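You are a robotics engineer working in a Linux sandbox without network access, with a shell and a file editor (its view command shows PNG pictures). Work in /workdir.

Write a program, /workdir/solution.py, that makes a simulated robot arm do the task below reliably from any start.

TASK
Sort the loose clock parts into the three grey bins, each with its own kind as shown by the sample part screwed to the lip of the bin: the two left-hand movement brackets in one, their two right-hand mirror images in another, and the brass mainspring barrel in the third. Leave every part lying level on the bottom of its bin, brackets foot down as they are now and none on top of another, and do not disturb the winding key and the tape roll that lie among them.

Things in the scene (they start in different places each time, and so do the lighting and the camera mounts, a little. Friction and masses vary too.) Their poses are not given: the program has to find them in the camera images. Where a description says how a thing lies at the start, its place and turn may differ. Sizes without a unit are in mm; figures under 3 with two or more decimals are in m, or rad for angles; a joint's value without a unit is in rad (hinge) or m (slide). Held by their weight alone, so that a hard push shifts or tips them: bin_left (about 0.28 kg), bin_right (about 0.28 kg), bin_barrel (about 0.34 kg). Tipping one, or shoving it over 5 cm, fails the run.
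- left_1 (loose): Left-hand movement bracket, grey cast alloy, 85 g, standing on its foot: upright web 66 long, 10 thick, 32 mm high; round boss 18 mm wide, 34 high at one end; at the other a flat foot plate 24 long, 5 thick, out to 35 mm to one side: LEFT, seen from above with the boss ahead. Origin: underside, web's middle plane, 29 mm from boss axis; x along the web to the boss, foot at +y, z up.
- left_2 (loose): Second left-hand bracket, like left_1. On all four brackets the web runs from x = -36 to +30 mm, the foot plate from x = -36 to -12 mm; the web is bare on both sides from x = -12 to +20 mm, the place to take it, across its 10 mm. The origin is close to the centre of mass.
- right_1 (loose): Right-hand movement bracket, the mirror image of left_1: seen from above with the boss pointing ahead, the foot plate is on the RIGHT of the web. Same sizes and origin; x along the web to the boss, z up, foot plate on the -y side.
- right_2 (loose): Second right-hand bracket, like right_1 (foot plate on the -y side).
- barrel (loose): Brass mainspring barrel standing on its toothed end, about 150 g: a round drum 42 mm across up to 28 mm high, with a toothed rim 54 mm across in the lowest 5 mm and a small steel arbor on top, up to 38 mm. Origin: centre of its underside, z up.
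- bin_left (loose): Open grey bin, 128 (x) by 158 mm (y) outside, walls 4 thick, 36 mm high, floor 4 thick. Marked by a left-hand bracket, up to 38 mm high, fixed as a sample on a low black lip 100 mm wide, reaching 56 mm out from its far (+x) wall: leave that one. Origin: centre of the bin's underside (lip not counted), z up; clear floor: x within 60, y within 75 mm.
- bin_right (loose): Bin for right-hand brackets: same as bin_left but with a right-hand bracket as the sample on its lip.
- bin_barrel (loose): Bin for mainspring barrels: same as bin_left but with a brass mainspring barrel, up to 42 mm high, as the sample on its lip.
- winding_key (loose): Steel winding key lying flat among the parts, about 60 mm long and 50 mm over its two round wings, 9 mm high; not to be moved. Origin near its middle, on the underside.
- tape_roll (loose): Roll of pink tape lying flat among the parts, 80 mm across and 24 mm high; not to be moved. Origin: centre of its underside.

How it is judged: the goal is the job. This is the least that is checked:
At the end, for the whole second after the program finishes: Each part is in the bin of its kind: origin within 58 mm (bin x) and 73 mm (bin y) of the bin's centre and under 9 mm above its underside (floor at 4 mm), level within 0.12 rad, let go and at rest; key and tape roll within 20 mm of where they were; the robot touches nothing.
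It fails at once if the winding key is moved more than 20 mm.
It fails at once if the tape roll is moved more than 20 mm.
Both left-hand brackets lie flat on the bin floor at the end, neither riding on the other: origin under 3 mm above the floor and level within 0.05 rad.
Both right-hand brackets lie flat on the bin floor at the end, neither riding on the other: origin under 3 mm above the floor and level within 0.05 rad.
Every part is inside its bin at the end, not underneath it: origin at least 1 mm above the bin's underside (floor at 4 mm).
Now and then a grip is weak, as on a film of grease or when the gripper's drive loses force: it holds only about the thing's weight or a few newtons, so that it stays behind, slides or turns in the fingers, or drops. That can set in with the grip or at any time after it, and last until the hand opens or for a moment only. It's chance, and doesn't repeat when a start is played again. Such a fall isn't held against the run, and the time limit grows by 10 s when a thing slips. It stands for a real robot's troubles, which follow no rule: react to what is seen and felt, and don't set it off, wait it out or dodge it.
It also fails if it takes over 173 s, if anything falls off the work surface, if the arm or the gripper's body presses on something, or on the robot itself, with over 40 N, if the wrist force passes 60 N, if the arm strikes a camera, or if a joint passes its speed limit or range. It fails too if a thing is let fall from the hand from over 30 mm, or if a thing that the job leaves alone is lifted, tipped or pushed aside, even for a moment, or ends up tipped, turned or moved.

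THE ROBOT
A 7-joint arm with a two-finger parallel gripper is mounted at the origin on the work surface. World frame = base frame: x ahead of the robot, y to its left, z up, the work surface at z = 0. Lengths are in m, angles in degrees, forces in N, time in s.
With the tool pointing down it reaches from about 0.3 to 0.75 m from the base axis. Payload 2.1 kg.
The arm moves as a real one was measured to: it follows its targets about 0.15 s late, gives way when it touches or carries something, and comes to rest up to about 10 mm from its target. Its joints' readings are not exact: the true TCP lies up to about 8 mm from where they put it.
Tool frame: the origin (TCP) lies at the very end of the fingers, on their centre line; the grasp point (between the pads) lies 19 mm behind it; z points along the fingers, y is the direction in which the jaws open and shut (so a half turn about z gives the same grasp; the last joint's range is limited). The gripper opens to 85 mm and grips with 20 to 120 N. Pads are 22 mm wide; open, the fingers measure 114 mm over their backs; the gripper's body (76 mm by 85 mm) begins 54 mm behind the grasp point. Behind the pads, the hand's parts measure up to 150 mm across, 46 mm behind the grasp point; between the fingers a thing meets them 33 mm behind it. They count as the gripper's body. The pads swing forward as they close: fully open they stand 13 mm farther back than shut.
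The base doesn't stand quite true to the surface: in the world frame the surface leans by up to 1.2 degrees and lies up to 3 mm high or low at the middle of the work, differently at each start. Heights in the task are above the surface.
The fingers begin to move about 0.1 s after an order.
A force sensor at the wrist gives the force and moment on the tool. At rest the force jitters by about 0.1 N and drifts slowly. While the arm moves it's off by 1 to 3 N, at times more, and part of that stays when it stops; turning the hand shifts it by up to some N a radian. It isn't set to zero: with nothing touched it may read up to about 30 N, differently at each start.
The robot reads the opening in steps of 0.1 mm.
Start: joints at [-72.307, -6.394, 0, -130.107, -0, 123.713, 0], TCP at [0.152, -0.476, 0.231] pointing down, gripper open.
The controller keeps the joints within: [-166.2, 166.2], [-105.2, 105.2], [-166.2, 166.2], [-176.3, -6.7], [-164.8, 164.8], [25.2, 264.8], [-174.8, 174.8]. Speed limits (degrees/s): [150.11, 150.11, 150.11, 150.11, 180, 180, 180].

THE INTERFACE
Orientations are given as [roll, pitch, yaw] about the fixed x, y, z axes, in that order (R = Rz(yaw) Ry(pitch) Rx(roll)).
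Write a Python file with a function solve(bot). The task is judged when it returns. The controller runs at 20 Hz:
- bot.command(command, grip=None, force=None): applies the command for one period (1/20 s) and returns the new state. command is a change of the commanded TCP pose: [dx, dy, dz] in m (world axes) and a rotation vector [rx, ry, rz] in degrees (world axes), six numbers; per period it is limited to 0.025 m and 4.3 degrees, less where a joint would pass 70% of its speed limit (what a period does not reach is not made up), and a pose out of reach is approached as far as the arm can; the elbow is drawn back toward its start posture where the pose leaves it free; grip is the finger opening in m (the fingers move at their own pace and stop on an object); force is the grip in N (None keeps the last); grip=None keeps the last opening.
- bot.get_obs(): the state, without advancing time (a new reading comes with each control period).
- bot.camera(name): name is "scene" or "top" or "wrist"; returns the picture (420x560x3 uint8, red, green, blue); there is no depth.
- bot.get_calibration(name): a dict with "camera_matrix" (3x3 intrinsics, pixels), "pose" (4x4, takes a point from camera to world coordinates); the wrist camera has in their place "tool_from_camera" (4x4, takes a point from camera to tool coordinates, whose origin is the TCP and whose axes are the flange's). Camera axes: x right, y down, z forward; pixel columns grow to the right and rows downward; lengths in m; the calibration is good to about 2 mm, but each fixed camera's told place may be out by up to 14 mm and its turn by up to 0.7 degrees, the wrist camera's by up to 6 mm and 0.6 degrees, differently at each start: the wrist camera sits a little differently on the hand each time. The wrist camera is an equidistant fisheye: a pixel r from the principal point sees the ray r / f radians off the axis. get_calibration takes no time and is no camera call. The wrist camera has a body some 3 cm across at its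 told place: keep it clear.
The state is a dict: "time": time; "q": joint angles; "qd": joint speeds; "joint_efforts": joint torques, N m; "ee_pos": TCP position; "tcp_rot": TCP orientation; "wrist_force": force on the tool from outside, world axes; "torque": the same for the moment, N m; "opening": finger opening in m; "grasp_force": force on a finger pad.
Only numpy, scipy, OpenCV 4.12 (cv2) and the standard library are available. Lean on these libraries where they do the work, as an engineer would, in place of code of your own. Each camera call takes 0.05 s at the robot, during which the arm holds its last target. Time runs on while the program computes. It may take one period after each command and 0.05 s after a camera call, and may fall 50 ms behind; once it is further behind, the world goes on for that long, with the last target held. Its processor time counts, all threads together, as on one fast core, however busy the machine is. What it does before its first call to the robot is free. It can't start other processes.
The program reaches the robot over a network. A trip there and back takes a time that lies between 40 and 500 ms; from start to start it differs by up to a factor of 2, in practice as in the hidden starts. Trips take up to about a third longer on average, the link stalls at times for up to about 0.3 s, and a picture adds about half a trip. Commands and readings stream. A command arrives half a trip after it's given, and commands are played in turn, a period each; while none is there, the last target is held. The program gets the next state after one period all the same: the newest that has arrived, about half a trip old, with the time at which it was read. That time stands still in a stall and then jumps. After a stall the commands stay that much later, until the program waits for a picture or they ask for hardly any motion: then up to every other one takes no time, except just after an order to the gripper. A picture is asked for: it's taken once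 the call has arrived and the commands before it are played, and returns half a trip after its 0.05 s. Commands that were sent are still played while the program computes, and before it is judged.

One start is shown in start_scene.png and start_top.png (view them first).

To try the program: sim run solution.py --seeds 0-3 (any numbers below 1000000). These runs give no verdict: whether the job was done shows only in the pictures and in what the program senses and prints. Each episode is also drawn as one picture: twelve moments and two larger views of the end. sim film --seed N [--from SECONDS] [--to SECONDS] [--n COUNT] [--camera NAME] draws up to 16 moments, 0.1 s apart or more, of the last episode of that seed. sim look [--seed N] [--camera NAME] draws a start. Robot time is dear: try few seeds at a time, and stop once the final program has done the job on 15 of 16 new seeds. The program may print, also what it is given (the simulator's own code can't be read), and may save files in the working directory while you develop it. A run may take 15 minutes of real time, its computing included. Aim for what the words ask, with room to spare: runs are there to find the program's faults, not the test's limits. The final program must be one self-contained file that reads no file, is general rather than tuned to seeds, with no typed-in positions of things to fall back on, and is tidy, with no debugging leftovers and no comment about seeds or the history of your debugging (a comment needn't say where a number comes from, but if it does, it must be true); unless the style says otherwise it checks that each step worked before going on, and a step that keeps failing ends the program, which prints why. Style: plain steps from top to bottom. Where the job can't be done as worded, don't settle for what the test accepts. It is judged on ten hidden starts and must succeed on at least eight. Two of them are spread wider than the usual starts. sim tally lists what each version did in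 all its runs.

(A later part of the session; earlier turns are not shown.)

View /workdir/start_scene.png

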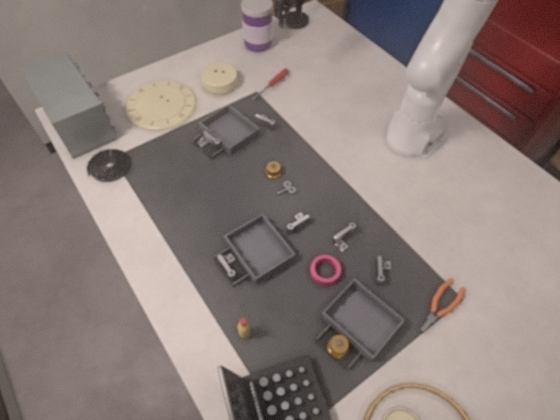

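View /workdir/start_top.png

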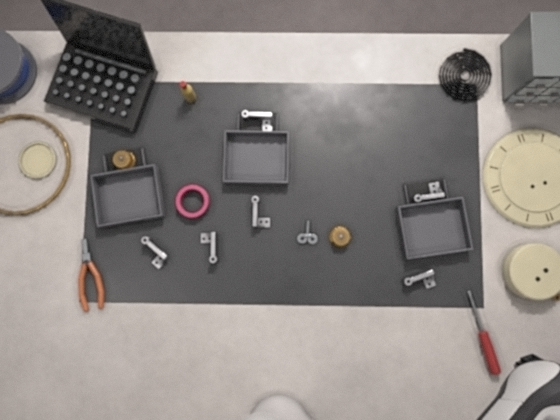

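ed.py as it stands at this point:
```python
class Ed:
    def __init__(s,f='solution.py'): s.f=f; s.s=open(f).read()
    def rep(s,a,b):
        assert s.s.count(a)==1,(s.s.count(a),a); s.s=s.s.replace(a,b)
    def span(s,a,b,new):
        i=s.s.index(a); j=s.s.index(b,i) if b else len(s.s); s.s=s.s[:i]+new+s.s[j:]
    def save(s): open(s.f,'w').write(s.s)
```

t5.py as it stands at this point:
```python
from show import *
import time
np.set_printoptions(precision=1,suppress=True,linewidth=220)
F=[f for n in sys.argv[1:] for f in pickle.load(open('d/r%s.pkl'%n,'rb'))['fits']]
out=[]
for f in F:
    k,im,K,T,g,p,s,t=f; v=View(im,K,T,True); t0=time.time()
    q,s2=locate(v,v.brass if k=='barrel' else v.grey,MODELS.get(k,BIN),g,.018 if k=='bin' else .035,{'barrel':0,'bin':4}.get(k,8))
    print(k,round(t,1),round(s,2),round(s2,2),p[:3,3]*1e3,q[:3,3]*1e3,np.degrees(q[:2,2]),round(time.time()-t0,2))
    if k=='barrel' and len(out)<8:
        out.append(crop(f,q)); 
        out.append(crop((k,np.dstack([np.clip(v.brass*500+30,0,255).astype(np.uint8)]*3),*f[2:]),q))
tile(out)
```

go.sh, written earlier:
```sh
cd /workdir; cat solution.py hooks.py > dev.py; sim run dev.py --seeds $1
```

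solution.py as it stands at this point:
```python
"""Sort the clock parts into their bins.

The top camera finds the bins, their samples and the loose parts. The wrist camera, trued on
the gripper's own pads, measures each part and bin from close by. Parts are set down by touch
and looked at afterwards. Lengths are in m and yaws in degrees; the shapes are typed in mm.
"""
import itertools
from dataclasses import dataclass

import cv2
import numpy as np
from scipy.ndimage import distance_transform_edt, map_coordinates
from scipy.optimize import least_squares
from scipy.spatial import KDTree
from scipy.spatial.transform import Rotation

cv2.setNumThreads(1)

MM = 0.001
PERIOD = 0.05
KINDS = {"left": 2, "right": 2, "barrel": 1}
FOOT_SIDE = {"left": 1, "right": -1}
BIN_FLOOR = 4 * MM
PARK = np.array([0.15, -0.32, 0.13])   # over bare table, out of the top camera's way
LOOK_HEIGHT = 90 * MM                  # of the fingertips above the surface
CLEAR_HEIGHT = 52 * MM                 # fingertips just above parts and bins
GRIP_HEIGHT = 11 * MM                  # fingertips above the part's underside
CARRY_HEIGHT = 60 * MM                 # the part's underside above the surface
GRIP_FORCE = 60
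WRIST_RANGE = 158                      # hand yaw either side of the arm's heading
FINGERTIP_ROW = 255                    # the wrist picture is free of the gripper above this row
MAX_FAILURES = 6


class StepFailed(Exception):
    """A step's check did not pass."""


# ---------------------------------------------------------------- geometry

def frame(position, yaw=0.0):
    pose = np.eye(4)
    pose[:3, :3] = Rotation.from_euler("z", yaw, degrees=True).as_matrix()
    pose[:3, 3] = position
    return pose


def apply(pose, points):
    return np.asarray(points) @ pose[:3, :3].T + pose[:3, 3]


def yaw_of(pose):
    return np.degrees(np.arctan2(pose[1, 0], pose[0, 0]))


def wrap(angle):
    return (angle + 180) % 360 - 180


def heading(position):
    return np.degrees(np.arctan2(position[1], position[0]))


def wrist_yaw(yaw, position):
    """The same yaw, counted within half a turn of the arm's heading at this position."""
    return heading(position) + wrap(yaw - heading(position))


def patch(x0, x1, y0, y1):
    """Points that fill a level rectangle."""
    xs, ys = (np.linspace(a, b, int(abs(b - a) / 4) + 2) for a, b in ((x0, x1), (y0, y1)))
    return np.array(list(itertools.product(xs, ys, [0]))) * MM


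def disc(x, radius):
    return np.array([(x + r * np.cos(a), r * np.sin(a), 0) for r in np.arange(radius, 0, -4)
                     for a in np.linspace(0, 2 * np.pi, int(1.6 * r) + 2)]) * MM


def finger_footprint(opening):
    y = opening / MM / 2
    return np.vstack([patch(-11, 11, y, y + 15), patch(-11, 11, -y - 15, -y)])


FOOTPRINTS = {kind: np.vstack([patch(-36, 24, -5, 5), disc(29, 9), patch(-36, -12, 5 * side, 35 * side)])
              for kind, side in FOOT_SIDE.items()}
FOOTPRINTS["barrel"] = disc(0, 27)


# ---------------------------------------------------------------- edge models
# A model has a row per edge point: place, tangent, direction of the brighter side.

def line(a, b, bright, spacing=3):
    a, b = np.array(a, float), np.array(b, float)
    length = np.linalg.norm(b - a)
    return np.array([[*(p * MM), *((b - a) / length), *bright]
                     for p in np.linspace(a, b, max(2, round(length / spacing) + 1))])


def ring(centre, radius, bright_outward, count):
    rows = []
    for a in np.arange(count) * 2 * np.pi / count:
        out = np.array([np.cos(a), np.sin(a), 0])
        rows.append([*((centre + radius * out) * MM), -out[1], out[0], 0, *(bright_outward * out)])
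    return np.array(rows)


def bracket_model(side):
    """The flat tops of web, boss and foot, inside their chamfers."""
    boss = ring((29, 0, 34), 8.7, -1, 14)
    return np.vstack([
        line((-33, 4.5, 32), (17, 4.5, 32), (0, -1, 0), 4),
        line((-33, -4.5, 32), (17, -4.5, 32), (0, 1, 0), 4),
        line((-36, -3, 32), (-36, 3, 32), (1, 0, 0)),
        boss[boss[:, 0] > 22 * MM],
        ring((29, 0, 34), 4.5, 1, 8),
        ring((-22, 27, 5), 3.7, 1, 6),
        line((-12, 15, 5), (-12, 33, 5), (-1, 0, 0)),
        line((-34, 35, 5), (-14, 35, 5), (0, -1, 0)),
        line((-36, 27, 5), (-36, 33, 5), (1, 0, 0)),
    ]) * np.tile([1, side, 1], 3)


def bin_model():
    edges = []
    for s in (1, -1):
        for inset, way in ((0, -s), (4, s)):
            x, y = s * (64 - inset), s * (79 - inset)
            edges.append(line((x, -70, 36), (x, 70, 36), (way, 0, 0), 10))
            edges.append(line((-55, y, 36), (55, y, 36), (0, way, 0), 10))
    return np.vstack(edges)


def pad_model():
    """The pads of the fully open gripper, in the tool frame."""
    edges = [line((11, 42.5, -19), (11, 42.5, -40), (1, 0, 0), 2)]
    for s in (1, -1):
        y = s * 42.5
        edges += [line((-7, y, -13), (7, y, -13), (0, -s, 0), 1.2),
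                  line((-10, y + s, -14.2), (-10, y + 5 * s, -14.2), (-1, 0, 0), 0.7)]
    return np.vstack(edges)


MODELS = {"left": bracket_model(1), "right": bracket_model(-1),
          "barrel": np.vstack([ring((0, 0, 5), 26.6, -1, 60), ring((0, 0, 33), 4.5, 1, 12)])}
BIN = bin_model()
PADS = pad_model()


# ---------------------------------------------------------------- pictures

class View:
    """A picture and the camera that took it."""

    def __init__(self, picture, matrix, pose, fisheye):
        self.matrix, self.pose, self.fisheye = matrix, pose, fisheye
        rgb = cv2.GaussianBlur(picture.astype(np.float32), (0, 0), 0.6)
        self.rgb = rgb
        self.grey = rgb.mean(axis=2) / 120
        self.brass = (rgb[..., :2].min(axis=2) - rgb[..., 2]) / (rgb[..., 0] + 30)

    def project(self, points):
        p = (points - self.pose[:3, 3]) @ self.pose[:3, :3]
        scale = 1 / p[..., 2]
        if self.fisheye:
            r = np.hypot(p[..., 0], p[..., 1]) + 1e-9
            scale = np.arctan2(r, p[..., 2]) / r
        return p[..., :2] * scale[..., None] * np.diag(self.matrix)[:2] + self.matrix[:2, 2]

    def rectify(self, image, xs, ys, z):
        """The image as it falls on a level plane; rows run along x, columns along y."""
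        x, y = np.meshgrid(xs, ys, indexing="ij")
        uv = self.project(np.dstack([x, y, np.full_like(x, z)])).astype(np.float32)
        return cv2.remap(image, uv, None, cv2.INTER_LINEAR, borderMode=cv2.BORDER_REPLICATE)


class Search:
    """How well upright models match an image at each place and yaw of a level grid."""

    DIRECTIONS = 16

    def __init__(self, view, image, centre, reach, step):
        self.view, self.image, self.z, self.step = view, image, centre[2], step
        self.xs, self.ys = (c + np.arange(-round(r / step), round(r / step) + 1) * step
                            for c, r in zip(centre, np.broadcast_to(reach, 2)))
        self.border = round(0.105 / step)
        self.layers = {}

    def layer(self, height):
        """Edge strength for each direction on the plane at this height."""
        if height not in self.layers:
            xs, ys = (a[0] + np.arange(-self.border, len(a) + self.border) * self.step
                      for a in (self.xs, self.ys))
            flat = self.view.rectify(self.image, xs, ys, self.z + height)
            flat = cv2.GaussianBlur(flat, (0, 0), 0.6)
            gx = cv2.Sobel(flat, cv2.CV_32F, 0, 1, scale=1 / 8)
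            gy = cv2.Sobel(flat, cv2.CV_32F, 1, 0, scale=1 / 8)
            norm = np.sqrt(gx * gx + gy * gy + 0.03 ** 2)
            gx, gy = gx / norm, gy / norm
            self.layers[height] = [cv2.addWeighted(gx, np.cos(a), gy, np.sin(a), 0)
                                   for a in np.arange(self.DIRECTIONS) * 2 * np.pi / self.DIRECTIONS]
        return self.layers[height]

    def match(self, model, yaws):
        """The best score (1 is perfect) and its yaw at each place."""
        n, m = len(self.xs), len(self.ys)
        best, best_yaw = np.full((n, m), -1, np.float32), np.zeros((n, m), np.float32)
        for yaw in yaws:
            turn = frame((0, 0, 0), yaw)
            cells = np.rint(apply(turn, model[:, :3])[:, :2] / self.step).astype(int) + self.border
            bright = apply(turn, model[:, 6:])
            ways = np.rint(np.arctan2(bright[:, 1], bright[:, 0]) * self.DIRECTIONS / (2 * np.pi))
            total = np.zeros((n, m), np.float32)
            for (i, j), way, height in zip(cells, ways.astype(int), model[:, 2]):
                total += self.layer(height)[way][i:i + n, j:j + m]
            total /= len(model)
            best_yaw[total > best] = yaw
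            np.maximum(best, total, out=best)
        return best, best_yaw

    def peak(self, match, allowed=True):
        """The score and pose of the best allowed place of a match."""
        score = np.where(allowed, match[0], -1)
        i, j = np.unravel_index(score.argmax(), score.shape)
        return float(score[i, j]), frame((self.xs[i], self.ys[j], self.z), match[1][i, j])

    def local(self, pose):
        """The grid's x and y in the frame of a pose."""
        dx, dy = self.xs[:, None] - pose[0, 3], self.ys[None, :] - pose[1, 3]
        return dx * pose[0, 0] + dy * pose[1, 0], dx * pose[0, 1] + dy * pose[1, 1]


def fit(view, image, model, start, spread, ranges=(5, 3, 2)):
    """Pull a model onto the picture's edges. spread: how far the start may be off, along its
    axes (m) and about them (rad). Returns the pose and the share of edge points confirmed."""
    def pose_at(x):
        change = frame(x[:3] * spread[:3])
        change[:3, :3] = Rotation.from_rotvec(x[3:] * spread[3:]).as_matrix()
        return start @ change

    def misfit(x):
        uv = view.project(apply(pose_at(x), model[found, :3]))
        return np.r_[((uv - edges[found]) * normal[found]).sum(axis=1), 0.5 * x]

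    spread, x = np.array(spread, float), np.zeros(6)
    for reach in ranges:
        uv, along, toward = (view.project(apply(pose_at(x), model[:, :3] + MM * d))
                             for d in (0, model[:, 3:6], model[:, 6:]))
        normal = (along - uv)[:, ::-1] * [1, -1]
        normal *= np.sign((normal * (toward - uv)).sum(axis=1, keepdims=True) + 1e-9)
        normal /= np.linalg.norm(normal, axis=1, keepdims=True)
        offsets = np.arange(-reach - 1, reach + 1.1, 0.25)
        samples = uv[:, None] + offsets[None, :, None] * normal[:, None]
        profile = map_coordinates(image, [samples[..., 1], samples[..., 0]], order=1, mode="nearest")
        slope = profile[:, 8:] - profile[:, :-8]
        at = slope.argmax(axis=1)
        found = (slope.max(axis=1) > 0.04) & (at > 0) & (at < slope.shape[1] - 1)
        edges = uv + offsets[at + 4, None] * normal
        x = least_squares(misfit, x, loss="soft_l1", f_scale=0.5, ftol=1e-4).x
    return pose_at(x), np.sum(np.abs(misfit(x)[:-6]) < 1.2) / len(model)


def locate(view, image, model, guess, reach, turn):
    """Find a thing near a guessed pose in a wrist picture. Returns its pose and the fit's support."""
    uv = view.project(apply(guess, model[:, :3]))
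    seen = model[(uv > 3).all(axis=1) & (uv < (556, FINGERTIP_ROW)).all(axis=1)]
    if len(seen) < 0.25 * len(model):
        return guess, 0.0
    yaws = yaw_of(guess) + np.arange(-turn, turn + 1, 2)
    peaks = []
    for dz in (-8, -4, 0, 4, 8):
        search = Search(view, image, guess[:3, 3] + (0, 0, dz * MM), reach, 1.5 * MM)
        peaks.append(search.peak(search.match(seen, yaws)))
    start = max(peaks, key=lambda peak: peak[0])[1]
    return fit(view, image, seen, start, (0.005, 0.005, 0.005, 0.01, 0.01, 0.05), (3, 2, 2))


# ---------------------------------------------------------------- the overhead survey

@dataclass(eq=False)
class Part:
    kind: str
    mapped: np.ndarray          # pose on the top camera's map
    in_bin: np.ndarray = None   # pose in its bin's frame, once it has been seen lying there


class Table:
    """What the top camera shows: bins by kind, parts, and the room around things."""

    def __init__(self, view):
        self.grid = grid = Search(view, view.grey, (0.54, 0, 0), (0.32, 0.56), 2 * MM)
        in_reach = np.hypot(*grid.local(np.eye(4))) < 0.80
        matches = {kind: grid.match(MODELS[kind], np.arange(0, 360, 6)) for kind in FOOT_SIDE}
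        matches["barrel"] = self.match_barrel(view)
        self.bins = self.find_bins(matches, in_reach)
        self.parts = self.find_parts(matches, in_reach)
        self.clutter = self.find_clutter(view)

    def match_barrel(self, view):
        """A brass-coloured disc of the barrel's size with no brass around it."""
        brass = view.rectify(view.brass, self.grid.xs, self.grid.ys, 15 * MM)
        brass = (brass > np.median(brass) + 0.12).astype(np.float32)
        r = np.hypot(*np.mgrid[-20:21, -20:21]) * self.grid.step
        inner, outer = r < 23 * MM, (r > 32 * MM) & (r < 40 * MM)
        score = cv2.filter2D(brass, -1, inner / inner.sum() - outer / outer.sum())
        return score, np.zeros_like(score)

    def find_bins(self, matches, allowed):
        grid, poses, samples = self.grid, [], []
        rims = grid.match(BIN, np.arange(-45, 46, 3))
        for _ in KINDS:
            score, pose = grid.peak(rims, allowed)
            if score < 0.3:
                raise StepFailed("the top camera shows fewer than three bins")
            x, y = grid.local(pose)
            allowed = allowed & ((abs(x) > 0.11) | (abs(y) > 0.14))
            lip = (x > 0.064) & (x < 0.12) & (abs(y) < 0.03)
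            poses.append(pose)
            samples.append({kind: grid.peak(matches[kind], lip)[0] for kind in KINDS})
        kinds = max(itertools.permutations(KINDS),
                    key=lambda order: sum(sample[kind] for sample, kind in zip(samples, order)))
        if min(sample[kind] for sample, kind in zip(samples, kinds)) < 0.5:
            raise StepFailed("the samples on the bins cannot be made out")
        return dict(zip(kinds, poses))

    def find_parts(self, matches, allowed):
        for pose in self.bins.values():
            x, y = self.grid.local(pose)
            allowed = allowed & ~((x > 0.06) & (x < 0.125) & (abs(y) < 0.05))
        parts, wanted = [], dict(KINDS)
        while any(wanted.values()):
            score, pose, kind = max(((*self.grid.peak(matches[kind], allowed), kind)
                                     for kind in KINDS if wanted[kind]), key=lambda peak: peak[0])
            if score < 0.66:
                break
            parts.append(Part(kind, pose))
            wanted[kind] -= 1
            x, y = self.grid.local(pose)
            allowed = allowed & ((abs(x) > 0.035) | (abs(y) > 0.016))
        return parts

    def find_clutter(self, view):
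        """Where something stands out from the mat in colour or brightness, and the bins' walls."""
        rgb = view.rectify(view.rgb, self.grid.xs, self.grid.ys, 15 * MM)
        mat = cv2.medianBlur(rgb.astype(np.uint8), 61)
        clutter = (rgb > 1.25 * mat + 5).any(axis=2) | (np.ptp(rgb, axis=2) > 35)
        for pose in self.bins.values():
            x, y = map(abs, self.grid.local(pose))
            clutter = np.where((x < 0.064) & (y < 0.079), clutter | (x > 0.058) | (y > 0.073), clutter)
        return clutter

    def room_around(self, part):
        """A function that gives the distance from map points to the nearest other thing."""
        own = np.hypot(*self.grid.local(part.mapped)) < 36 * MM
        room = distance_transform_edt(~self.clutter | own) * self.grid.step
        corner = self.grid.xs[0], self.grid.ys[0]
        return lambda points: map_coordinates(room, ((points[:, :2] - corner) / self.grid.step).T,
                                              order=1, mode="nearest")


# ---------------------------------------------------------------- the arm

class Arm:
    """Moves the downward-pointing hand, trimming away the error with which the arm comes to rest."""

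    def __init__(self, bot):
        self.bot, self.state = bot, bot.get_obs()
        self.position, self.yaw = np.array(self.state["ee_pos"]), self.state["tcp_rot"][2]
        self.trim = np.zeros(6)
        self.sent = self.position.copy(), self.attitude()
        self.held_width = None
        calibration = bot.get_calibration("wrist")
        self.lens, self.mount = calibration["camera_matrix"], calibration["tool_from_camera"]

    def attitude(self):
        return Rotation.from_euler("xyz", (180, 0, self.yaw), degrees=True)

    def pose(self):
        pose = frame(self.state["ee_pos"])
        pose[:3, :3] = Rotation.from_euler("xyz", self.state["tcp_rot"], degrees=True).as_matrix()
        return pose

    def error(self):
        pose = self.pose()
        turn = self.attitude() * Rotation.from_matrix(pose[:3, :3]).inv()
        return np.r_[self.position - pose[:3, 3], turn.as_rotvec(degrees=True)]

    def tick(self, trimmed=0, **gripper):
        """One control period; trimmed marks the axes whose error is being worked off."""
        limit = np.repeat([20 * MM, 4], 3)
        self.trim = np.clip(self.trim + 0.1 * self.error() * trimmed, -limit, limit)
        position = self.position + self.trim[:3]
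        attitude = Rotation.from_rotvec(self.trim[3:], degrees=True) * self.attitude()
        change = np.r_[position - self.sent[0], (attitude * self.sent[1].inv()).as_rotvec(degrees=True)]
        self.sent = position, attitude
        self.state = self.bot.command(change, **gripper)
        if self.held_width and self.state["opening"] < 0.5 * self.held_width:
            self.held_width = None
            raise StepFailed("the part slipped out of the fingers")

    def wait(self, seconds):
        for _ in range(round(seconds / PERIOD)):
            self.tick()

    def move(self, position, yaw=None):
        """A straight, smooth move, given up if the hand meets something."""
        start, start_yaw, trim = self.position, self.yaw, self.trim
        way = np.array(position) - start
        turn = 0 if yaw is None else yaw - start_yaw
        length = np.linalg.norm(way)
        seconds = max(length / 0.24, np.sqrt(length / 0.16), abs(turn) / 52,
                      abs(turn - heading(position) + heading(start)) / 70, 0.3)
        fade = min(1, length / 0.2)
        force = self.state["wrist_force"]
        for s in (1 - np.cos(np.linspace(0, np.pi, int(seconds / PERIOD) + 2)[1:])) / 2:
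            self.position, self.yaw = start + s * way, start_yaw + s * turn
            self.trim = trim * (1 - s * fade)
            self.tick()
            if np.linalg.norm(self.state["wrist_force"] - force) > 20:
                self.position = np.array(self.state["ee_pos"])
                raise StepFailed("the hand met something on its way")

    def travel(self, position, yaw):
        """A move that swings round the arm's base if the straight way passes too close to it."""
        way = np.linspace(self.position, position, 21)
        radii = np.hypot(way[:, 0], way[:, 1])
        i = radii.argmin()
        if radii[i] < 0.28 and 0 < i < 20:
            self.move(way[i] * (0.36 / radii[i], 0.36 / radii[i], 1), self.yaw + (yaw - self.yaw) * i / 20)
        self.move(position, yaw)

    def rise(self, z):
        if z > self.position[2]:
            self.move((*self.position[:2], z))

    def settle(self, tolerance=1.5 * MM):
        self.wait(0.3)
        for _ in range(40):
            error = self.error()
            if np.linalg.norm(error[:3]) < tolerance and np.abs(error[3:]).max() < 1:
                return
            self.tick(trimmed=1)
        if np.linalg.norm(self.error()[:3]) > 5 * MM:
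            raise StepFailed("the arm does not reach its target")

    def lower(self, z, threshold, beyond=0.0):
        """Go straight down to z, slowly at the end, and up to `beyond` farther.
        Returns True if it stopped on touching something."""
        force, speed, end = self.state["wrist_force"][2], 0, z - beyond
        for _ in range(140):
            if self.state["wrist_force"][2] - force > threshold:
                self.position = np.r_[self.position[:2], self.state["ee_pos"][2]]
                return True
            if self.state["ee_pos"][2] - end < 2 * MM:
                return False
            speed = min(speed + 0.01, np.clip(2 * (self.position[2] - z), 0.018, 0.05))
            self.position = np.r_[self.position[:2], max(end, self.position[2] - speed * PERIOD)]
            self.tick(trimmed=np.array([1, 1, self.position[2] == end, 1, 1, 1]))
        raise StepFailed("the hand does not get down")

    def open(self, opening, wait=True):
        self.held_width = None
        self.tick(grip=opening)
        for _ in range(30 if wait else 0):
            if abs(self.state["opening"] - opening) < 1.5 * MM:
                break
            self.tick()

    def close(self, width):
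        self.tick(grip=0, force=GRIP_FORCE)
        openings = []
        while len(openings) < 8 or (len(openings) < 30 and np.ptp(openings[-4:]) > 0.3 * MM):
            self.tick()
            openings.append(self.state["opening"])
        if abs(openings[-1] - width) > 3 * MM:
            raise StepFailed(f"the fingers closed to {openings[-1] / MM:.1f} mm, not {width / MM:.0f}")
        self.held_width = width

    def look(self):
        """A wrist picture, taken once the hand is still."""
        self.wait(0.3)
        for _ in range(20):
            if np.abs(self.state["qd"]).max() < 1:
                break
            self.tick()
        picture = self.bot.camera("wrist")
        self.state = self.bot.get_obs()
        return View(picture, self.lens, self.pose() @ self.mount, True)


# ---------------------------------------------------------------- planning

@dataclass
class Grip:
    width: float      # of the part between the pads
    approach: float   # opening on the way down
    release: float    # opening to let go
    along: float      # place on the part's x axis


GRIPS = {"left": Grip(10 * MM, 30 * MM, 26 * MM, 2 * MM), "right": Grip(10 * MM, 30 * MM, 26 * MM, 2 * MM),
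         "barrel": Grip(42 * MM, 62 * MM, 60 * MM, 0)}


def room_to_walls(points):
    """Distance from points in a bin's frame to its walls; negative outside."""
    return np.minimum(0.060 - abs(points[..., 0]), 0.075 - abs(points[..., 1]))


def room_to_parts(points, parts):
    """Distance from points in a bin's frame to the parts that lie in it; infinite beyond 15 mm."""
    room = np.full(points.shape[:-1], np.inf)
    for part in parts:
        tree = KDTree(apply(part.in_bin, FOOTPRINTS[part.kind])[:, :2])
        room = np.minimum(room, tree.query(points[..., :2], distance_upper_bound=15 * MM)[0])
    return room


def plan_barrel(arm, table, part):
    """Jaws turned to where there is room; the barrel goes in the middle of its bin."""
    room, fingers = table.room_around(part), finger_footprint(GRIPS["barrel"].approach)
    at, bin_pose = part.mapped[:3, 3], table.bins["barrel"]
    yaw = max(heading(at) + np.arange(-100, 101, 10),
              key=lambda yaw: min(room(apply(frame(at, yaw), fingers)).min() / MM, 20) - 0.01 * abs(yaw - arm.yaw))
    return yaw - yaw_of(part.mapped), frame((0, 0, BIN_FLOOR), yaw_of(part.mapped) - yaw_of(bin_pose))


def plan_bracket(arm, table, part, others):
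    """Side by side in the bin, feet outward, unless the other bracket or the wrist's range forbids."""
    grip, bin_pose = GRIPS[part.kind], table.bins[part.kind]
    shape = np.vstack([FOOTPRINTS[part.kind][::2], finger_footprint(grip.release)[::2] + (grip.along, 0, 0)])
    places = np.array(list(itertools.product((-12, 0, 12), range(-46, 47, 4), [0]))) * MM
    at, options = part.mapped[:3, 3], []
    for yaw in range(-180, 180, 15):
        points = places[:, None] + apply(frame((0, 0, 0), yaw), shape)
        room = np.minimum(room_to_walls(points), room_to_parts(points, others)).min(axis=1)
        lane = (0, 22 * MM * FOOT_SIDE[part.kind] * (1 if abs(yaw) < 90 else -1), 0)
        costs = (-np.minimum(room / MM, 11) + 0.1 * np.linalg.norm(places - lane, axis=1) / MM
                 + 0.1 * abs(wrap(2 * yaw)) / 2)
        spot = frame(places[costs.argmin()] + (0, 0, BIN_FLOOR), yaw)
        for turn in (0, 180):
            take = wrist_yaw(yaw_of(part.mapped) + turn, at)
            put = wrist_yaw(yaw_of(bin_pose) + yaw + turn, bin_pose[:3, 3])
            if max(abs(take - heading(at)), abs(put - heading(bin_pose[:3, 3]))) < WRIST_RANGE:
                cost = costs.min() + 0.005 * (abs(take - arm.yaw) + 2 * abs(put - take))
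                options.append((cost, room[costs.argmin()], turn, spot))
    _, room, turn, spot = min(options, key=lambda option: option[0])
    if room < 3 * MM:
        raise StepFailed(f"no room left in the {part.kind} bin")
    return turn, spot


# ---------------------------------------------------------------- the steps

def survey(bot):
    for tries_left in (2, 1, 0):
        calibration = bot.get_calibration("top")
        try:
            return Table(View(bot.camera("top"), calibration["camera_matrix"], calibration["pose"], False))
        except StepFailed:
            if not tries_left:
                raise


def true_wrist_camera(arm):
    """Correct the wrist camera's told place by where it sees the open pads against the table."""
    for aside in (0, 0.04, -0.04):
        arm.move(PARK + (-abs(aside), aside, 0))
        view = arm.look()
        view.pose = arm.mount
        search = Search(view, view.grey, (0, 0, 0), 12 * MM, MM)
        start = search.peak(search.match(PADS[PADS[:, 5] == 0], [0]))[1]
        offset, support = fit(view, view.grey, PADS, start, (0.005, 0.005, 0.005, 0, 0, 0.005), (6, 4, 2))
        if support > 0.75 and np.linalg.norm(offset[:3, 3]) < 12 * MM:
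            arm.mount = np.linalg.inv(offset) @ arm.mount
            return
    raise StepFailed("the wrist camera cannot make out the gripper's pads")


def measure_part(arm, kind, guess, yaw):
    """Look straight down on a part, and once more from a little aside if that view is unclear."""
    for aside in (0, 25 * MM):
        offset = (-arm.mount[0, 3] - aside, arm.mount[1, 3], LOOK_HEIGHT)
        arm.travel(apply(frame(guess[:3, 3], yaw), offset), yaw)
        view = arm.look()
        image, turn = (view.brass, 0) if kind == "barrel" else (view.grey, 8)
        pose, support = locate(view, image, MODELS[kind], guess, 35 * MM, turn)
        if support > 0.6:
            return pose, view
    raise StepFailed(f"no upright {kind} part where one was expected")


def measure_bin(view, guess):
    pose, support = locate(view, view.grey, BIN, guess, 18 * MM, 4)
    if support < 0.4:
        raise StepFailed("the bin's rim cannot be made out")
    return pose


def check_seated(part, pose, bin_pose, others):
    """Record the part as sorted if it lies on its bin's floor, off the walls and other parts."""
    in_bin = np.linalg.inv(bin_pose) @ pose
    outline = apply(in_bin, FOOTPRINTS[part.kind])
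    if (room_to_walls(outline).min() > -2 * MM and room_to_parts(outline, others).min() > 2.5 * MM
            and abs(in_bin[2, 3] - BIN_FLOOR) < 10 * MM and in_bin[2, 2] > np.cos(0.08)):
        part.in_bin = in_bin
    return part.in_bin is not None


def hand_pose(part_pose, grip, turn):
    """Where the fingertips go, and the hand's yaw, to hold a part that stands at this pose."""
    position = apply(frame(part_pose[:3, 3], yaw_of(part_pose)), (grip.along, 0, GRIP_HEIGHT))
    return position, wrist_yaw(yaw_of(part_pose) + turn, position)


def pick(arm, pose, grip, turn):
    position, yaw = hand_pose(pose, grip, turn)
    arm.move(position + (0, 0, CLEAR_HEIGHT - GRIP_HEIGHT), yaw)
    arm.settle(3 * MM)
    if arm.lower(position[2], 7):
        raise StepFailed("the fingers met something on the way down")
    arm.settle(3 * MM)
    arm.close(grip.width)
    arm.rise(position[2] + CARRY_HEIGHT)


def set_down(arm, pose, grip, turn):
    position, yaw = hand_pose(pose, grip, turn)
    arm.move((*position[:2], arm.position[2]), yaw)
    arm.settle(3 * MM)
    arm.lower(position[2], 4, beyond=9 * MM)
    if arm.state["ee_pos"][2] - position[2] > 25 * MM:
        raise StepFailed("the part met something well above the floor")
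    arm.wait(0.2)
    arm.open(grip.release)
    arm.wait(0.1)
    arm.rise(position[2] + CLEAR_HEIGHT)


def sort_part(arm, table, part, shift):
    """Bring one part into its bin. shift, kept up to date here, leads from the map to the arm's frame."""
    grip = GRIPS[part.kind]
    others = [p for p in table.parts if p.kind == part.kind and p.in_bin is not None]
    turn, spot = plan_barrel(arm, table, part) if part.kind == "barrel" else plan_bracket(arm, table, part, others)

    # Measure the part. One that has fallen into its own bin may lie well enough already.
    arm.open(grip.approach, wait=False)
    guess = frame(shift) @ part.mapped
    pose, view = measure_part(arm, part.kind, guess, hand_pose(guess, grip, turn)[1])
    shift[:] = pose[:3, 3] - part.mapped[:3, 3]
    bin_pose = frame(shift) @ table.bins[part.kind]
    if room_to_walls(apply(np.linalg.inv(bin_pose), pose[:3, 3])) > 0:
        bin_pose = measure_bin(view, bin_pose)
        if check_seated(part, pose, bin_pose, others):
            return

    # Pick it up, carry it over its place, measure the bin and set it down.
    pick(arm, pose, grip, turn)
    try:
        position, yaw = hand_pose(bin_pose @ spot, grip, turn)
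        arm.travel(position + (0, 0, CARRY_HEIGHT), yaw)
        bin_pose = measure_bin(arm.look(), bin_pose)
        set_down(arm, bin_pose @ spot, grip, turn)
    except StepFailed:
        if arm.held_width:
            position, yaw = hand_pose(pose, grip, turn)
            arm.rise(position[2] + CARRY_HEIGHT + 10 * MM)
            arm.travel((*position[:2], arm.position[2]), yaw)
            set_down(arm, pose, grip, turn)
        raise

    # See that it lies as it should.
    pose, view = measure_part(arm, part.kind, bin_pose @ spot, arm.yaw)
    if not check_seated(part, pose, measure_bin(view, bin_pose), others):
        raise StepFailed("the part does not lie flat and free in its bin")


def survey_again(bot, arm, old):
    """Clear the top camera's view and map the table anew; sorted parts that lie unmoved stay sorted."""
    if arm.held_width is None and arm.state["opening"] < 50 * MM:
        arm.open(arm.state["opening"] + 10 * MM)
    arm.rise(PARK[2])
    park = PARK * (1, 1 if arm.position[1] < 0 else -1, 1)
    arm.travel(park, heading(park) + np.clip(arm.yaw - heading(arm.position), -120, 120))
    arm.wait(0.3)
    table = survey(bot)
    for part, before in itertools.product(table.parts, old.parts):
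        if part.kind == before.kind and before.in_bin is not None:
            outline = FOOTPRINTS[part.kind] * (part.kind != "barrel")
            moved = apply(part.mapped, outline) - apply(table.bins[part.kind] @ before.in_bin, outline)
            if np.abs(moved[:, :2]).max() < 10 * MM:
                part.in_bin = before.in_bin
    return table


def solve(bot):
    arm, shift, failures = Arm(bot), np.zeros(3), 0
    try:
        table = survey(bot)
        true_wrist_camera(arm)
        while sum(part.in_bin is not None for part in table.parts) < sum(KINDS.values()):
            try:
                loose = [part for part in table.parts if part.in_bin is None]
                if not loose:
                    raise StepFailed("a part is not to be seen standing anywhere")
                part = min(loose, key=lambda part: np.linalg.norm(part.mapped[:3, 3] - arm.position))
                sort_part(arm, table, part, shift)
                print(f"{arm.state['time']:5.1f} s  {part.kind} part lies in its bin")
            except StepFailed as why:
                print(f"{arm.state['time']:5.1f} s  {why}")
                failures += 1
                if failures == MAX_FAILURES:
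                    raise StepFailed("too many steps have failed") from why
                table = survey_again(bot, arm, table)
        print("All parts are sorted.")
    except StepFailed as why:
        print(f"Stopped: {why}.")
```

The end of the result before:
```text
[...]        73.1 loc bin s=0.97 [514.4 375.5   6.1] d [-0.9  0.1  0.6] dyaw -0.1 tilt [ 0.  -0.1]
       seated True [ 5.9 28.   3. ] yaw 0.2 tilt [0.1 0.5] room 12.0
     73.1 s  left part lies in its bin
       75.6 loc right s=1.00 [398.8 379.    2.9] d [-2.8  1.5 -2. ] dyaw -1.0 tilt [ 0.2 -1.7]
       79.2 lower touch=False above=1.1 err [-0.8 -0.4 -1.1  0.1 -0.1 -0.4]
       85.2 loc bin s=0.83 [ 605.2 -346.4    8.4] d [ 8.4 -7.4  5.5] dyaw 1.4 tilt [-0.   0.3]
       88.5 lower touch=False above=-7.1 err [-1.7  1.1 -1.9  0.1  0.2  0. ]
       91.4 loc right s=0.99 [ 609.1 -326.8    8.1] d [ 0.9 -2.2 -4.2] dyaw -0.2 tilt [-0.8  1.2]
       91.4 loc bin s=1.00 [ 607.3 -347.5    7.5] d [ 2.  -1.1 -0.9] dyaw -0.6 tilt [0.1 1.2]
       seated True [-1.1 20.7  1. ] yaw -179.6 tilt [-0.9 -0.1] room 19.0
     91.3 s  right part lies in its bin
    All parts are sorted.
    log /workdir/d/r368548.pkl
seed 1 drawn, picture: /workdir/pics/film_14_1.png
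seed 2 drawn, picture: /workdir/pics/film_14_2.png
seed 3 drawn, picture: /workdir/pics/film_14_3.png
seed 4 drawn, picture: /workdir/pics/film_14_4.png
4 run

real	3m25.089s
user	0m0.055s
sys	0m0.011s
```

```bash
cd /workdir; cat > st.py <<'E'
import pickle,sys,numpy as np
np.set_printoptions(precision=1,suppress=True,linewidth=200)
for o,c,k in pickle.load(open('d/r%s.pkl'%sys.argv[1],'rb'))['states']:
  if float(sys.argv[2])<o['time']<float(sys.argv[3]): print(round(o['time'],2),o['ee_pos']*1e3,o['tcp_rot'],o['wrist_force'],round(o['opening']*1e3,1),round(o['grasp_force'],1),k)
E
python3 st.py 366123 55 57.2; sim film --seed 2 --from 55.3 --to 57.5 --n 12 --camera wrist
```

```text
55.02 [466.4  57.8  13.7] [179.9  -0.  -35.4] [ -0.1  -2.3 -10.5] 30.1 0.0 {}
55.08 [466.4  57.8  12.9] [179.9   0.  -35.4] [ -0.3  -2.5 -10.5] 30.1 0.0 {}
55.12 [466.5  57.9  12.3] [179.9   0.  -35.4] [ -0.4  -2.4 -10.5] 30.1 0.0 {}
55.17 [466.5  57.9  11.8] [179.9  -0.  -35.4] [ -0.4  -2.5 -10.5] 30.1 0.0 {}
55.23 [466.5  57.8  11.4] [179.9  -0.  -35.4] [ -0.2  -2.5 -10.4] 30.1 0.0 {}
55.27 [466.6  57.8  11.2] [179.9  -0.  -35.4] [ -0.3  -2.3 -10.4] 30.1 0.0 {}
55.33 [466.6  57.8  11.1] [179.9  -0.  -35.4] [ -0.3  -2.3 -10.3] 30.1 0.0 {}
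55.38 [466.7  57.8  11.2] [179.9  -0.  -35.4] [ -0.2  -2.5 -10.3] 30.1 0.0 {'grip': 0, 'force': 60}
55.42 [466.8  57.9  11.2] [179.9  -0.  -35.4] [ -0.2  -2.2 -10.3] 30.1 0.0 {}
55.48 [466.9  57.8  11.3] [179.9  -0.  -35.4] [ -0.3  -2.3 -10.3] 30.1 0.0 {}
55.52 [466.8  57.8  11.3] [179.9  -0.1 -35.4] [ -0.2  -2.3 -10.5] 29.4 0.0 {}
55.58 [466.9  57.8  11.3] [179.9  -0.1 -35.4] [ -0.1  -2.3 -10.4] 21.7 0.0 {}
55.62 [466.9  57.8  11.3] [179.9  -0.1 -35.4] [ -0.3  -2.4 -10.5] 15.4 0.0 {}
55.67 [467.1  57.8  11.4] [179.9  -0.1 -35.4] [-3.5 -1.9 -0.1] 8.8 62.2 {}
55.73 [468.3  58.1  12. ] [180.   -0.2 -35.4] [  0.3  -2.1 -10.8] 8.8 60.2 {}
55.77 [468.2  58.1  11.8] [180.   -0.2 -35.4] [-0.2 -2.5 -8.7] 8.8 60.6 {}
55.83 [468.2  58.1  11.8] [180.   -0.2 -35.4] [-0.5 -2.5 -8.1] 8.8 60.6 {}
55.88 [468.2  58.1  11.8] [179.9  -0.2 -35.4] [-0.2 -2.2 -9.2] 8.8 60.5 {}
55.92 [468.1  58.1  11.8] [179.9  -0.2 -35.4] [ -0.3  -2.1 -10.6] 9.7 19.2 {}
55.98 [468.1  58.   11.6] [179.9  -0.2 -35.4] [-0.2 -2.1 -9.9] 9.8 5.8 {}
56.02 [468.1  58.   11.6] [179.9  -0.2 -35.4] [ -0.2  -2.3 -10.1] 9.8 4.9 {}
56.08 [468.1  58.   11.7] [179.9  -0.2 -35.4] [ -0.4  -2.4 -10.3] 10.0 4.8 {}
56.13 [468.4  58.   11.8] [179.9  -0.2 -35.4] [ -0.5  -2.5 -10.9] 10.0 4.7 {}
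56.18 [469.3  58.   12.3] [180.   -0.3 -35.4] [ -0.4  -2.4 -11.3] 10.0 4.6 {}
56.23 [470.8  58.2  13.4] [-179.9   -0.4  -35.4] [ -0.3  -2.  -11.9] 10.0 4.4 {}
56.28 [473.8  58.5  16.6] [-179.6   -0.7  -35.4] [ -1.2  -2.4 -12.7] 10.0 4.0 {}
56.33 [476.   58.7  20.3] [-179.4   -1.   -35.4] [ -0.3  -3.2 -12.4] 9.8 3.5 {}
56.38 [478.   58.7  26.1] [-179.2   -1.2  -35.4] [  0.7  -3.1 -11.7] 9.8 2.9 {}
56.42 [479.4  58.6  33.3] [-179.2   -1.3  -35.4] [ -0.2  -2.  -12.1] 9.8 3.9 {}
56.48 [480.2  58.3  42.5] [-179.2   -1.5  -35.4] [  0.2  -1.8 -11. ] 4.0 0.0 {}
56.52 [480.6  58.1  49.4] [-179.2   -1.5  -35.4] [  0.6  -2.4 -10.3] 0.3 0.0 {'grip': 0.01399}
56.58 [480.7  57.9  57. ] [-179.2   -1.6  -35.4] [-0.6 -2.  -9.6] 0.0 0.0 {}
56.63 [480.4  57.6  64.1] [-179.3   -1.6  -35.4] [-0.2 -2.2 -9.7] 0.0 0.0 {}
56.67 [479.8  57.5  67.5] [-179.4   -1.6  -35.4] [-0.2 -2.5 -9.7] 0.5 0.0 {}
56.73 [478.8  57.4  69.7] [-179.4   -1.5  -35.4] [-0.5 -2.4 -9.4] 7.2 0.0 {}
56.77 [477.7  57.4  69.9] [-179.5   -1.5  -35.4] [-0.3 -2.9 -9.9] 13.4 0.0 {}
56.83 [476.4  57.3  69.1] [-179.6   -1.4  -35.4] [ -0.   -2.2 -10.5] 14.0 0.0 {}
56.88 [475.1  57.2  68.3] [-179.7   -1.3  -35.4] [ -0.   -2.4 -11.1] 14.0 0.0 {}
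56.92 [474.3  57.   67.8] [-179.7   -1.2  -35.4] [ -0.3  -2.4 -10.8] 14.0 0.0 {}
56.98 [474.1  57.   67.6] [-179.7   -1.2  -35.4] [ -0.2  -2.4 -10.7] 14.0 0.0 {}
57.02 [474.1  57.1  67.6] [-179.7   -1.2  -35.4] [  0.   -2.4 -10.5] 14.0 0.0 {}
57.08 [474.1  57.   67.8] [-179.7   -1.2  -35.4] [ -0.1  -2.4 -10.8] 14.0 0.0 {}
57.12 [474.5  57.   68.4] [-179.7   -1.3  -35.4] [ -0.2  -2.5 -11.4] 14.0 0.0 {}
57.17 [475.2  57.1  70.6] [-179.6   -1.3  -35.4] [ -0.4  -2.9 -12. ] 14.0 0.0 {}
picture: /workdir/pics/part_0_2.png
```

View /workdir/pics/part_0_2.png

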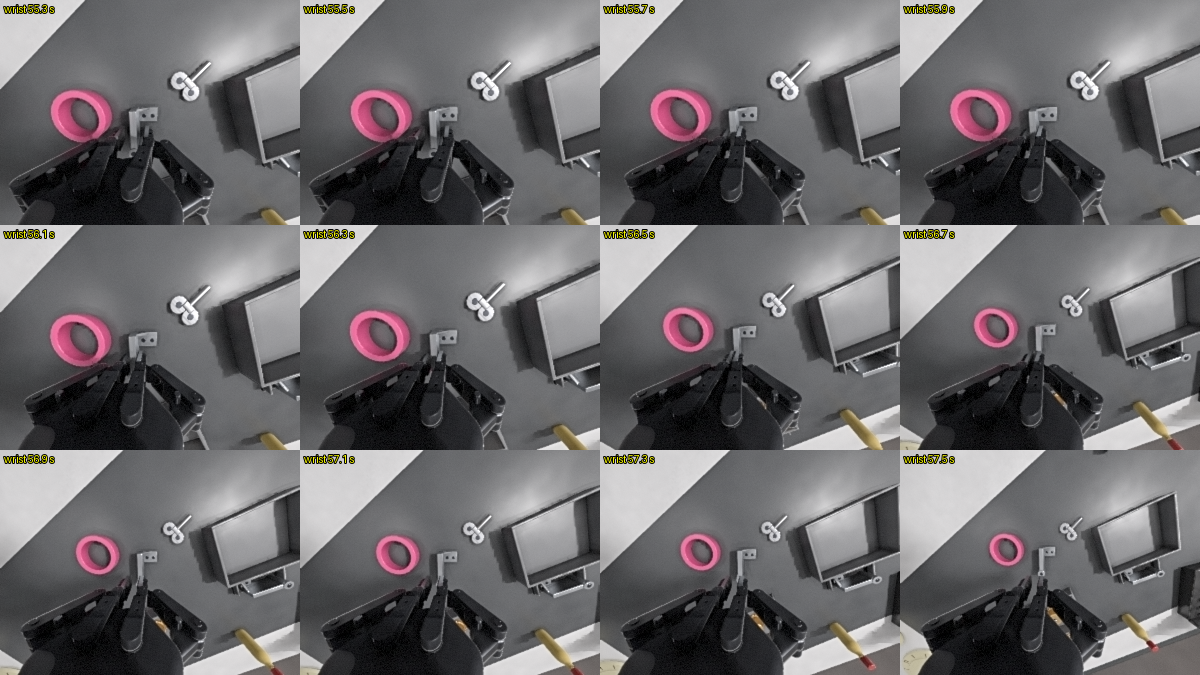

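```bash
cd /workdir; python3 - <<'E'
from ed import Ed
e=Ed()
e.rep("ring((0, 0, 5), 26.6, -1, 60)","ring((0, 0, 5), 27, -1, 60)")
e.rep("GRIP_HEIGHT = 11 * MM ","GRIP_HEIGHT = 12 * MM ")
e.rep('''        self.brass = (rgb[..., :2].min(axis=2) - rgb[..., 2]) / (rgb[..., 0] + 30)
''','''        brass = (rgb[..., :2].min(axis=2) - rgb[..., 2]) / (rgb[..., 0] + 30)
        self.brass = cv2.GaussianBlur(brass, (0, 0), 1.5) if fisheye else brass   # smooths the teeth
''')
e.rep("MAX_FAILURES = 6\n","EASY_REACH = (0.31, 0.70)              # from the base axis\nMAX_FAILURES = 6\n")
e.span("    def move(","    def settle(",'''    def move(self, position, yaw=None, bend=0):
        """A smooth move, bowed by `bend` at its middle, given up if the hand meets something."""
        start, start_yaw, trim = self.position, self.yaw, self.trim
        turn = 0 if yaw is None else yaw - start_yaw
        length = path_length(curve(start, position, bend, np.linspace(0, 1, 12)))
        seconds = max(length / 0.22, np.sqrt(length / 0.12), abs(turn) / 52,
                      abs(turn - heading(position) + heading(start)) / 70, 0.3)
        progress = (1 - np.cos(np.linspace(0, np.pi, int(seconds / PERIOD) + 2)[1:])) / 2
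        force = self.state["wrist_force"]
        for i, (s, point) in enumerate(zip(progress, curve(start, position, bend, progress))):
            self.position, self.yaw = point, start_yaw + s * turn
            self.trim = trim * max(0, 1 - (i + 1) / 6)
            self.tick()
            if np.linalg.norm(self.state["wrist_force"] - force) > 20:
                self.position = np.array(self.state["ee_pos"])
                raise StepFailed("the hand met something on its way")

    def travel(self, position, yaw, room=None):
        """A move that stays within easy reach and, given `room`, passes over as few things as it can."""
        way = np.asarray(position) - self.position
        ends = np.hypot(*self.position[:2]), np.hypot(*position[:2])
        nearest, farthest = min(EASY_REACH[0], *ends), max(EASY_REACH[1], *ends)

        def cost(bend):
            points = curve(self.position, position, bend, np.linspace(0, 1, 40))
            radii = np.hypot(points[:, 0], points[:, 1])
            outside = np.maximum(nearest - radii, radii - farthest).clip(0).max()
            over_things = np.clip(1.5 - room(points) / 0.04, 0, 1).mean() if room else 0
            return path_length(points) * (1 + 3 * over_things) + 50 * outside

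        bends = [k * np.array([-way[1], way[0], 0]) for k in np.linspace(-0.4, 0.4, 17)]
        self.move(position, yaw, min(bends, key=cost))

    def rise(self, z):
        if z > self.position[2]:
            self.move((*self.position[:2], z))

''')
e.rep('''def patch(''','''def curve(start, end, bend, progress):
    s = progress[:, None]
    return start + s * (np.asarray(end) - start) + 4 * s * (1 - s) * bend


def path_length(points):
    return np.linalg.norm(np.diff(points, axis=0), axis=1).sum()


def patch(''')
e.span("def measure_part","def measure_bin",'''def measure_part(arm, kind, guess, yaw):
    """Look straight down on a part, reach permitting, and once more from aside if that is unclear."""
    for aside in (0, 20 * MM):
        for ahead in np.linspace(-arm.mount[0, 3], 30 * MM, 5):
            position = apply(frame(guess[:3, 3], yaw), (ahead, arm.mount[1, 3] + aside, LOOK_HEIGHT))
            if EASY_REACH[0] < np.hypot(*position[:2]) < EASY_REACH[1]:
                break
        arm.travel(position, yaw)
        view = arm.look()
        image, turn, needed = (view.brass, 0, 0.55) if kind == "barrel" else (view.grey, 8, 0.75)
        pose, support = locate(view, image, MODELS[kind], guess, 35 * MM, turn)
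        if support > needed:
            return pose, view
    raise StepFailed(f"no upright {kind} part where one was expected")


''')
e.span("def measure_bin","def check_seated",'''def measure_bin(arm, view, guess):
    """Fit the bin's rim in this view, or else in one from higher up."""
    pose, support = locate(view, view.grey, BIN, guess, 20 * MM, 4)
    if support < 0.5:
        arm.rise(arm.position[2] + 40 * MM)
        view = arm.look()
        pose, support = locate(view, view.grey, BIN, guess, 30 * MM, 6)
    if support < 0.4:
        raise StepFailed("the bin's rim cannot be made out")
    return pose


''')
e.s=e.s.replace("measure_bin(view,","measure_bin(arm, view,").replace("measure_bin(arm.look(),","measure_bin(arm, arm.look(),")
e.rep('''        arm.travel(position + (0, 0, CARRY_HEIGHT), yaw)
''','''        arm.travel(position + (0, 0, CARRY_HEIGHT), yaw, lambda points: room(points - shift))
''')
e.rep('''    pick(arm, pose, grip, turn)
''','''    room = table.room_around(part)
    pick(arm, pose, grip, turn)
''')
e.rep('''    for part, before in itertools.product(table.parts, old.parts):
        if part.kind == before.kind and before.in_bin is not None:
            outline = FOOTPRINTS[part.kind] * (part.kind != "barrel")
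            moved = apply(part.mapped, outline) - apply(table.bins[part.kind] @ before.in_bin, outline)
            if np.abs(moved[:, :2]).max() < 10 * MM:
                part.in_bin = before.in_bin
''','''    for before in [part for part in old.parts if part.in_bin is not None]:
        expected = table.bins[before.kind] @ before.in_bin
        outline = np.zeros((1, 3)) if before.kind == "barrel" else FOOTPRINTS[before.kind]
        same_kind = [part for part in table.parts if part.kind == before.kind]
        for part in same_kind:
            if np.abs(apply(part.mapped, outline) - apply(expected, outline))[:, :2].max() < 10 * MM:
                part.in_bin = before.in_bin
                break
        else:
            if len(same_kind) < KINDS[before.kind]:
                table.parts.append(Part(before.kind, expected))
''')
e.save()
E
python3 t5.py 371546 366123 358702 368548 | grep barrel; time bash go.sh 5-12 > out.txt; grep -v "^       " out.txt; grep -E "s=0\.[0-7]" out.txt; grep -E "touch=True|above=-" out.txt | awk '{printf "%s ",$4}'
```

```text
barrel 55.3 0.76 0.92 [417.3 162.5  -4.8] [417.2 162.8  -3.4] [0.4 0.4] 0.07
barrel 68.0 0.79 0.99 [589.1 318.6  -2.7] [589.1 318.4  -3.4] [-0.1  0.2] 0.06
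barrel 20.6 0.64 1.0 [ 457.5 -182.1   -3.8] [ 457.4 -181.9   -2.6] [-0.6 -0.3] 0.06
barrel 34.6 0.83 0.99 [643.2  -9.5   1.9] [643.   -9.4   1.1] [-0.9 -0.4] 0.06
barrel 39.0 0.82 1.0 [ 421.5 -226.3  -10.5] [ 421.4 -226.3   -9. ] [-1.4  0.5] 0.06
barrel 53.5 0.86 1.0 [558.  262.   -0.8] [557.9 262.   -1.1] [-1.6 -0. ] 0.07
barrel 40.0 0.72 0.97 [ 429.1 -148.1    0. ] [ 429.1 -148.4    1.4] [0.2 0.7] 0.06
barrel 55.7 0.9 1.0 [605.9  72.    1.5] [605.9  72.    1.5] [-0.3  0.6] 0.07
seed 5: ran (91.34 s, 1.86 s of it while the program computed)
  peaks (forces smoothed over 0.04 s; joint_speed as a share of its limit): {'wrist_N': 9.13, 'joint_speed': 0.47}
  printed:
     20.1 s  left part lies in its bin
     34.9 s  right part lies in its bin
     53.3 s  barrel part lies in its bin
     73.5 s  right part lies in its bin
     89.8 s  left part lies in its bin
    All parts are sorted.
    log /workdir/d/r366435.pkl
seed 6: ran (97.2 s, 1.72 s of it while the program computed)
  peaks (forces smoothed over 0.04 s; joint_speed as a share of its limit): {'wrist_N': 7.47, 'joint_speed': 0.49}
  printed:
     23.5 s  left part lies in its bin
     38.5 s  right part lies in its bin
     58.6 s  barrel part lies in its bin
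     76.2 s  left part lies in its bin
     95.7 s  right part lies in its bin
    All parts are sorted.
    log /workdir/d/r406526.pkl
seed 7: ran (98.01 s, 1.94 s of it while the program computed)
  peaks (forces smoothed over 0.04 s; joint_speed as a share of its limit): {'wrist_N': 7.09, 'joint_speed': 0.4}
  printed:
     22.7 s  barrel part lies in its bin
     40.9 s  right part lies in its bin
     56.7 s  left part lies in its bin
     74.4 s  right part lies in its bin
     96.5 s  left part lies in its bin
    All parts are sorted.
    log /workdir/d/r335709.pkl
seed 8: ran (87.22 s, 1.82 s of it while the program computed)
  peaks (forces smoothed over 0.04 s; joint_speed as a share of its limit): {'wrist_N': 8.12, 'joint_speed': 0.56}
  printed:
     20.3 s  right part lies in its bin
     35.4 s  barrel part lies in its bin
     54.1 s  right part lies in its bin
     70.7 s  left part lies in its bin
     85.7 s  left part lies in its bin
    All parts are sorted.
    log /workdir/d/r396095.pkl
seed 9: ran (99.7 s, 3.67 s of it while the program computed)
  peaks (forces smoothed over 0.04 s; joint_speed as a share of its limit): {'wrist_N': 8.41, 'joint_speed': 0.51}
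  printed:
     19.1 s  right part lies in its bin
     35.5 s  left part lies in its bin
     44.0 s  the part slipped out of the fingers
     64.6 s  barrel part lies in its bin
     80.7 s  left part lies in its bin
     98.2 s  right part lies in its bin
    All parts are sorted.
    log /workdir/d/r387538.pkl
seed 10: ran (95.37 s, 1.86 s of it while the program computed)
  peaks (forces smoothed over 0.04 s; joint_speed as a share of its limit): {'wrist_N': 6.69, 'joint_speed': 0.54}
  printed:
     21.6 s  left part lies in its bin
     39.4 s  right part lies in its bin
     55.0 s  left part lies in its bin
     74.6 s  right part lies in its bin
     93.9 s  barrel part lies in its bin
    All parts are sorted.
    log /workdir/d/r409760.pkl
seed 11: ran (89.11 s, 1.76 s of it while the program computed)
  peaks (forces smoothed over 0.04 s; joint_speed as a share of its limit): {'wrist_N': 10.29, 'joint_speed': 0.41}
  printed:
     20.8 s  left part lies in its bin
     37.5 s  barrel part lies in its bin
     51.9 s  right part lies in its bin
     69.5 s  left part lies in its bin
     87.6 s  right part lies in its bin
    All parts are sorted.
    log /workdir/d/r349350.pkl
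seed 12: ran (88.94 s, 1.92 s of it while the program computed)
  peaks (forces smoothed over 0.04 s; joint_speed as a share of its limit): {'wrist_N': 9.73, 'joint_speed': 0.45}
  printed:
     20.1 s  right part lies in its bin
     36.9 s  left part lies in its bin
     51.6 s  left part lies in its bin
     70.8 s  right part lies in its bin
     87.5 s  barrel part lies in its bin
    All parts are sorted.
    log /workdir/d/r355933.pkl
seed 5 drawn, picture: /workdir/pics/film_22_5.png
seed 6 drawn, picture: /workdir/pics/film_22_6.png
seed 7 drawn, picture: /workdir/pics/film_22_7.png
seed 8 drawn, picture: /workdir/pics/film_22_8.png
seed 9 drawn, picture: /workdir/pics/film_22_9.png
seed 10 drawn, picture: /workdir/pics/film_22_10.png
seed 11 drawn, picture: /workdir/pics/film_22_11.png
seed 12 drawn, picture: /workdir/pics/film_22_12.png
8 run
       70.3 loc bin s=0.76 [672.7 101.    4.4] d [ 1.9 -2.3  1.1] dyaw -0.7 tilt [0.1 0.1]
       15.6 loc bin s=0.79 [627.1  52.    4.4] d [1.6 4.  3.7] dyaw 0.3 tilt [ 0.1 -0.1]
       49.2 loc bin s=0.71 [626.3  52.1   3.7] d [-0.8  2.   1.8] dyaw 0.3 tilt [-0.   0.1]
       82.2 loc bin s=0.70 [625.7 -40.3   1.8] d [ 1.5 -6.6  5.7] dyaw 0.3 tilt [-0.6  0.2]
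above=-0.8 above=-3.5 above=-5.5 above=-7.1 above=-7.4 above=-4.5 above=-3.3 above=-4.8 above=-3.6 above=-3.3 above=-0.2 above=-3.0 above=-0.3 above=-3.7 above=1.2 above=-1.7 above=-5.7 above=-3.6 above=-7.5 above=-0.2 above=-1.9 above=-3.8 above=-6.0 above=-2.5 above=-3.2 above=-4.3 above=-4.4 above=-2.8 above=-2.5 above=-5.1 above=-2.9 above=-4.3 above=-3.0 above=-0.7 above=-0.7 above=-1.6 above=-1.2 above=-1.3 above=0.7 above=-4.1 

real	7m11.189s
user	0m0.042s
sys	0m0.020s
```

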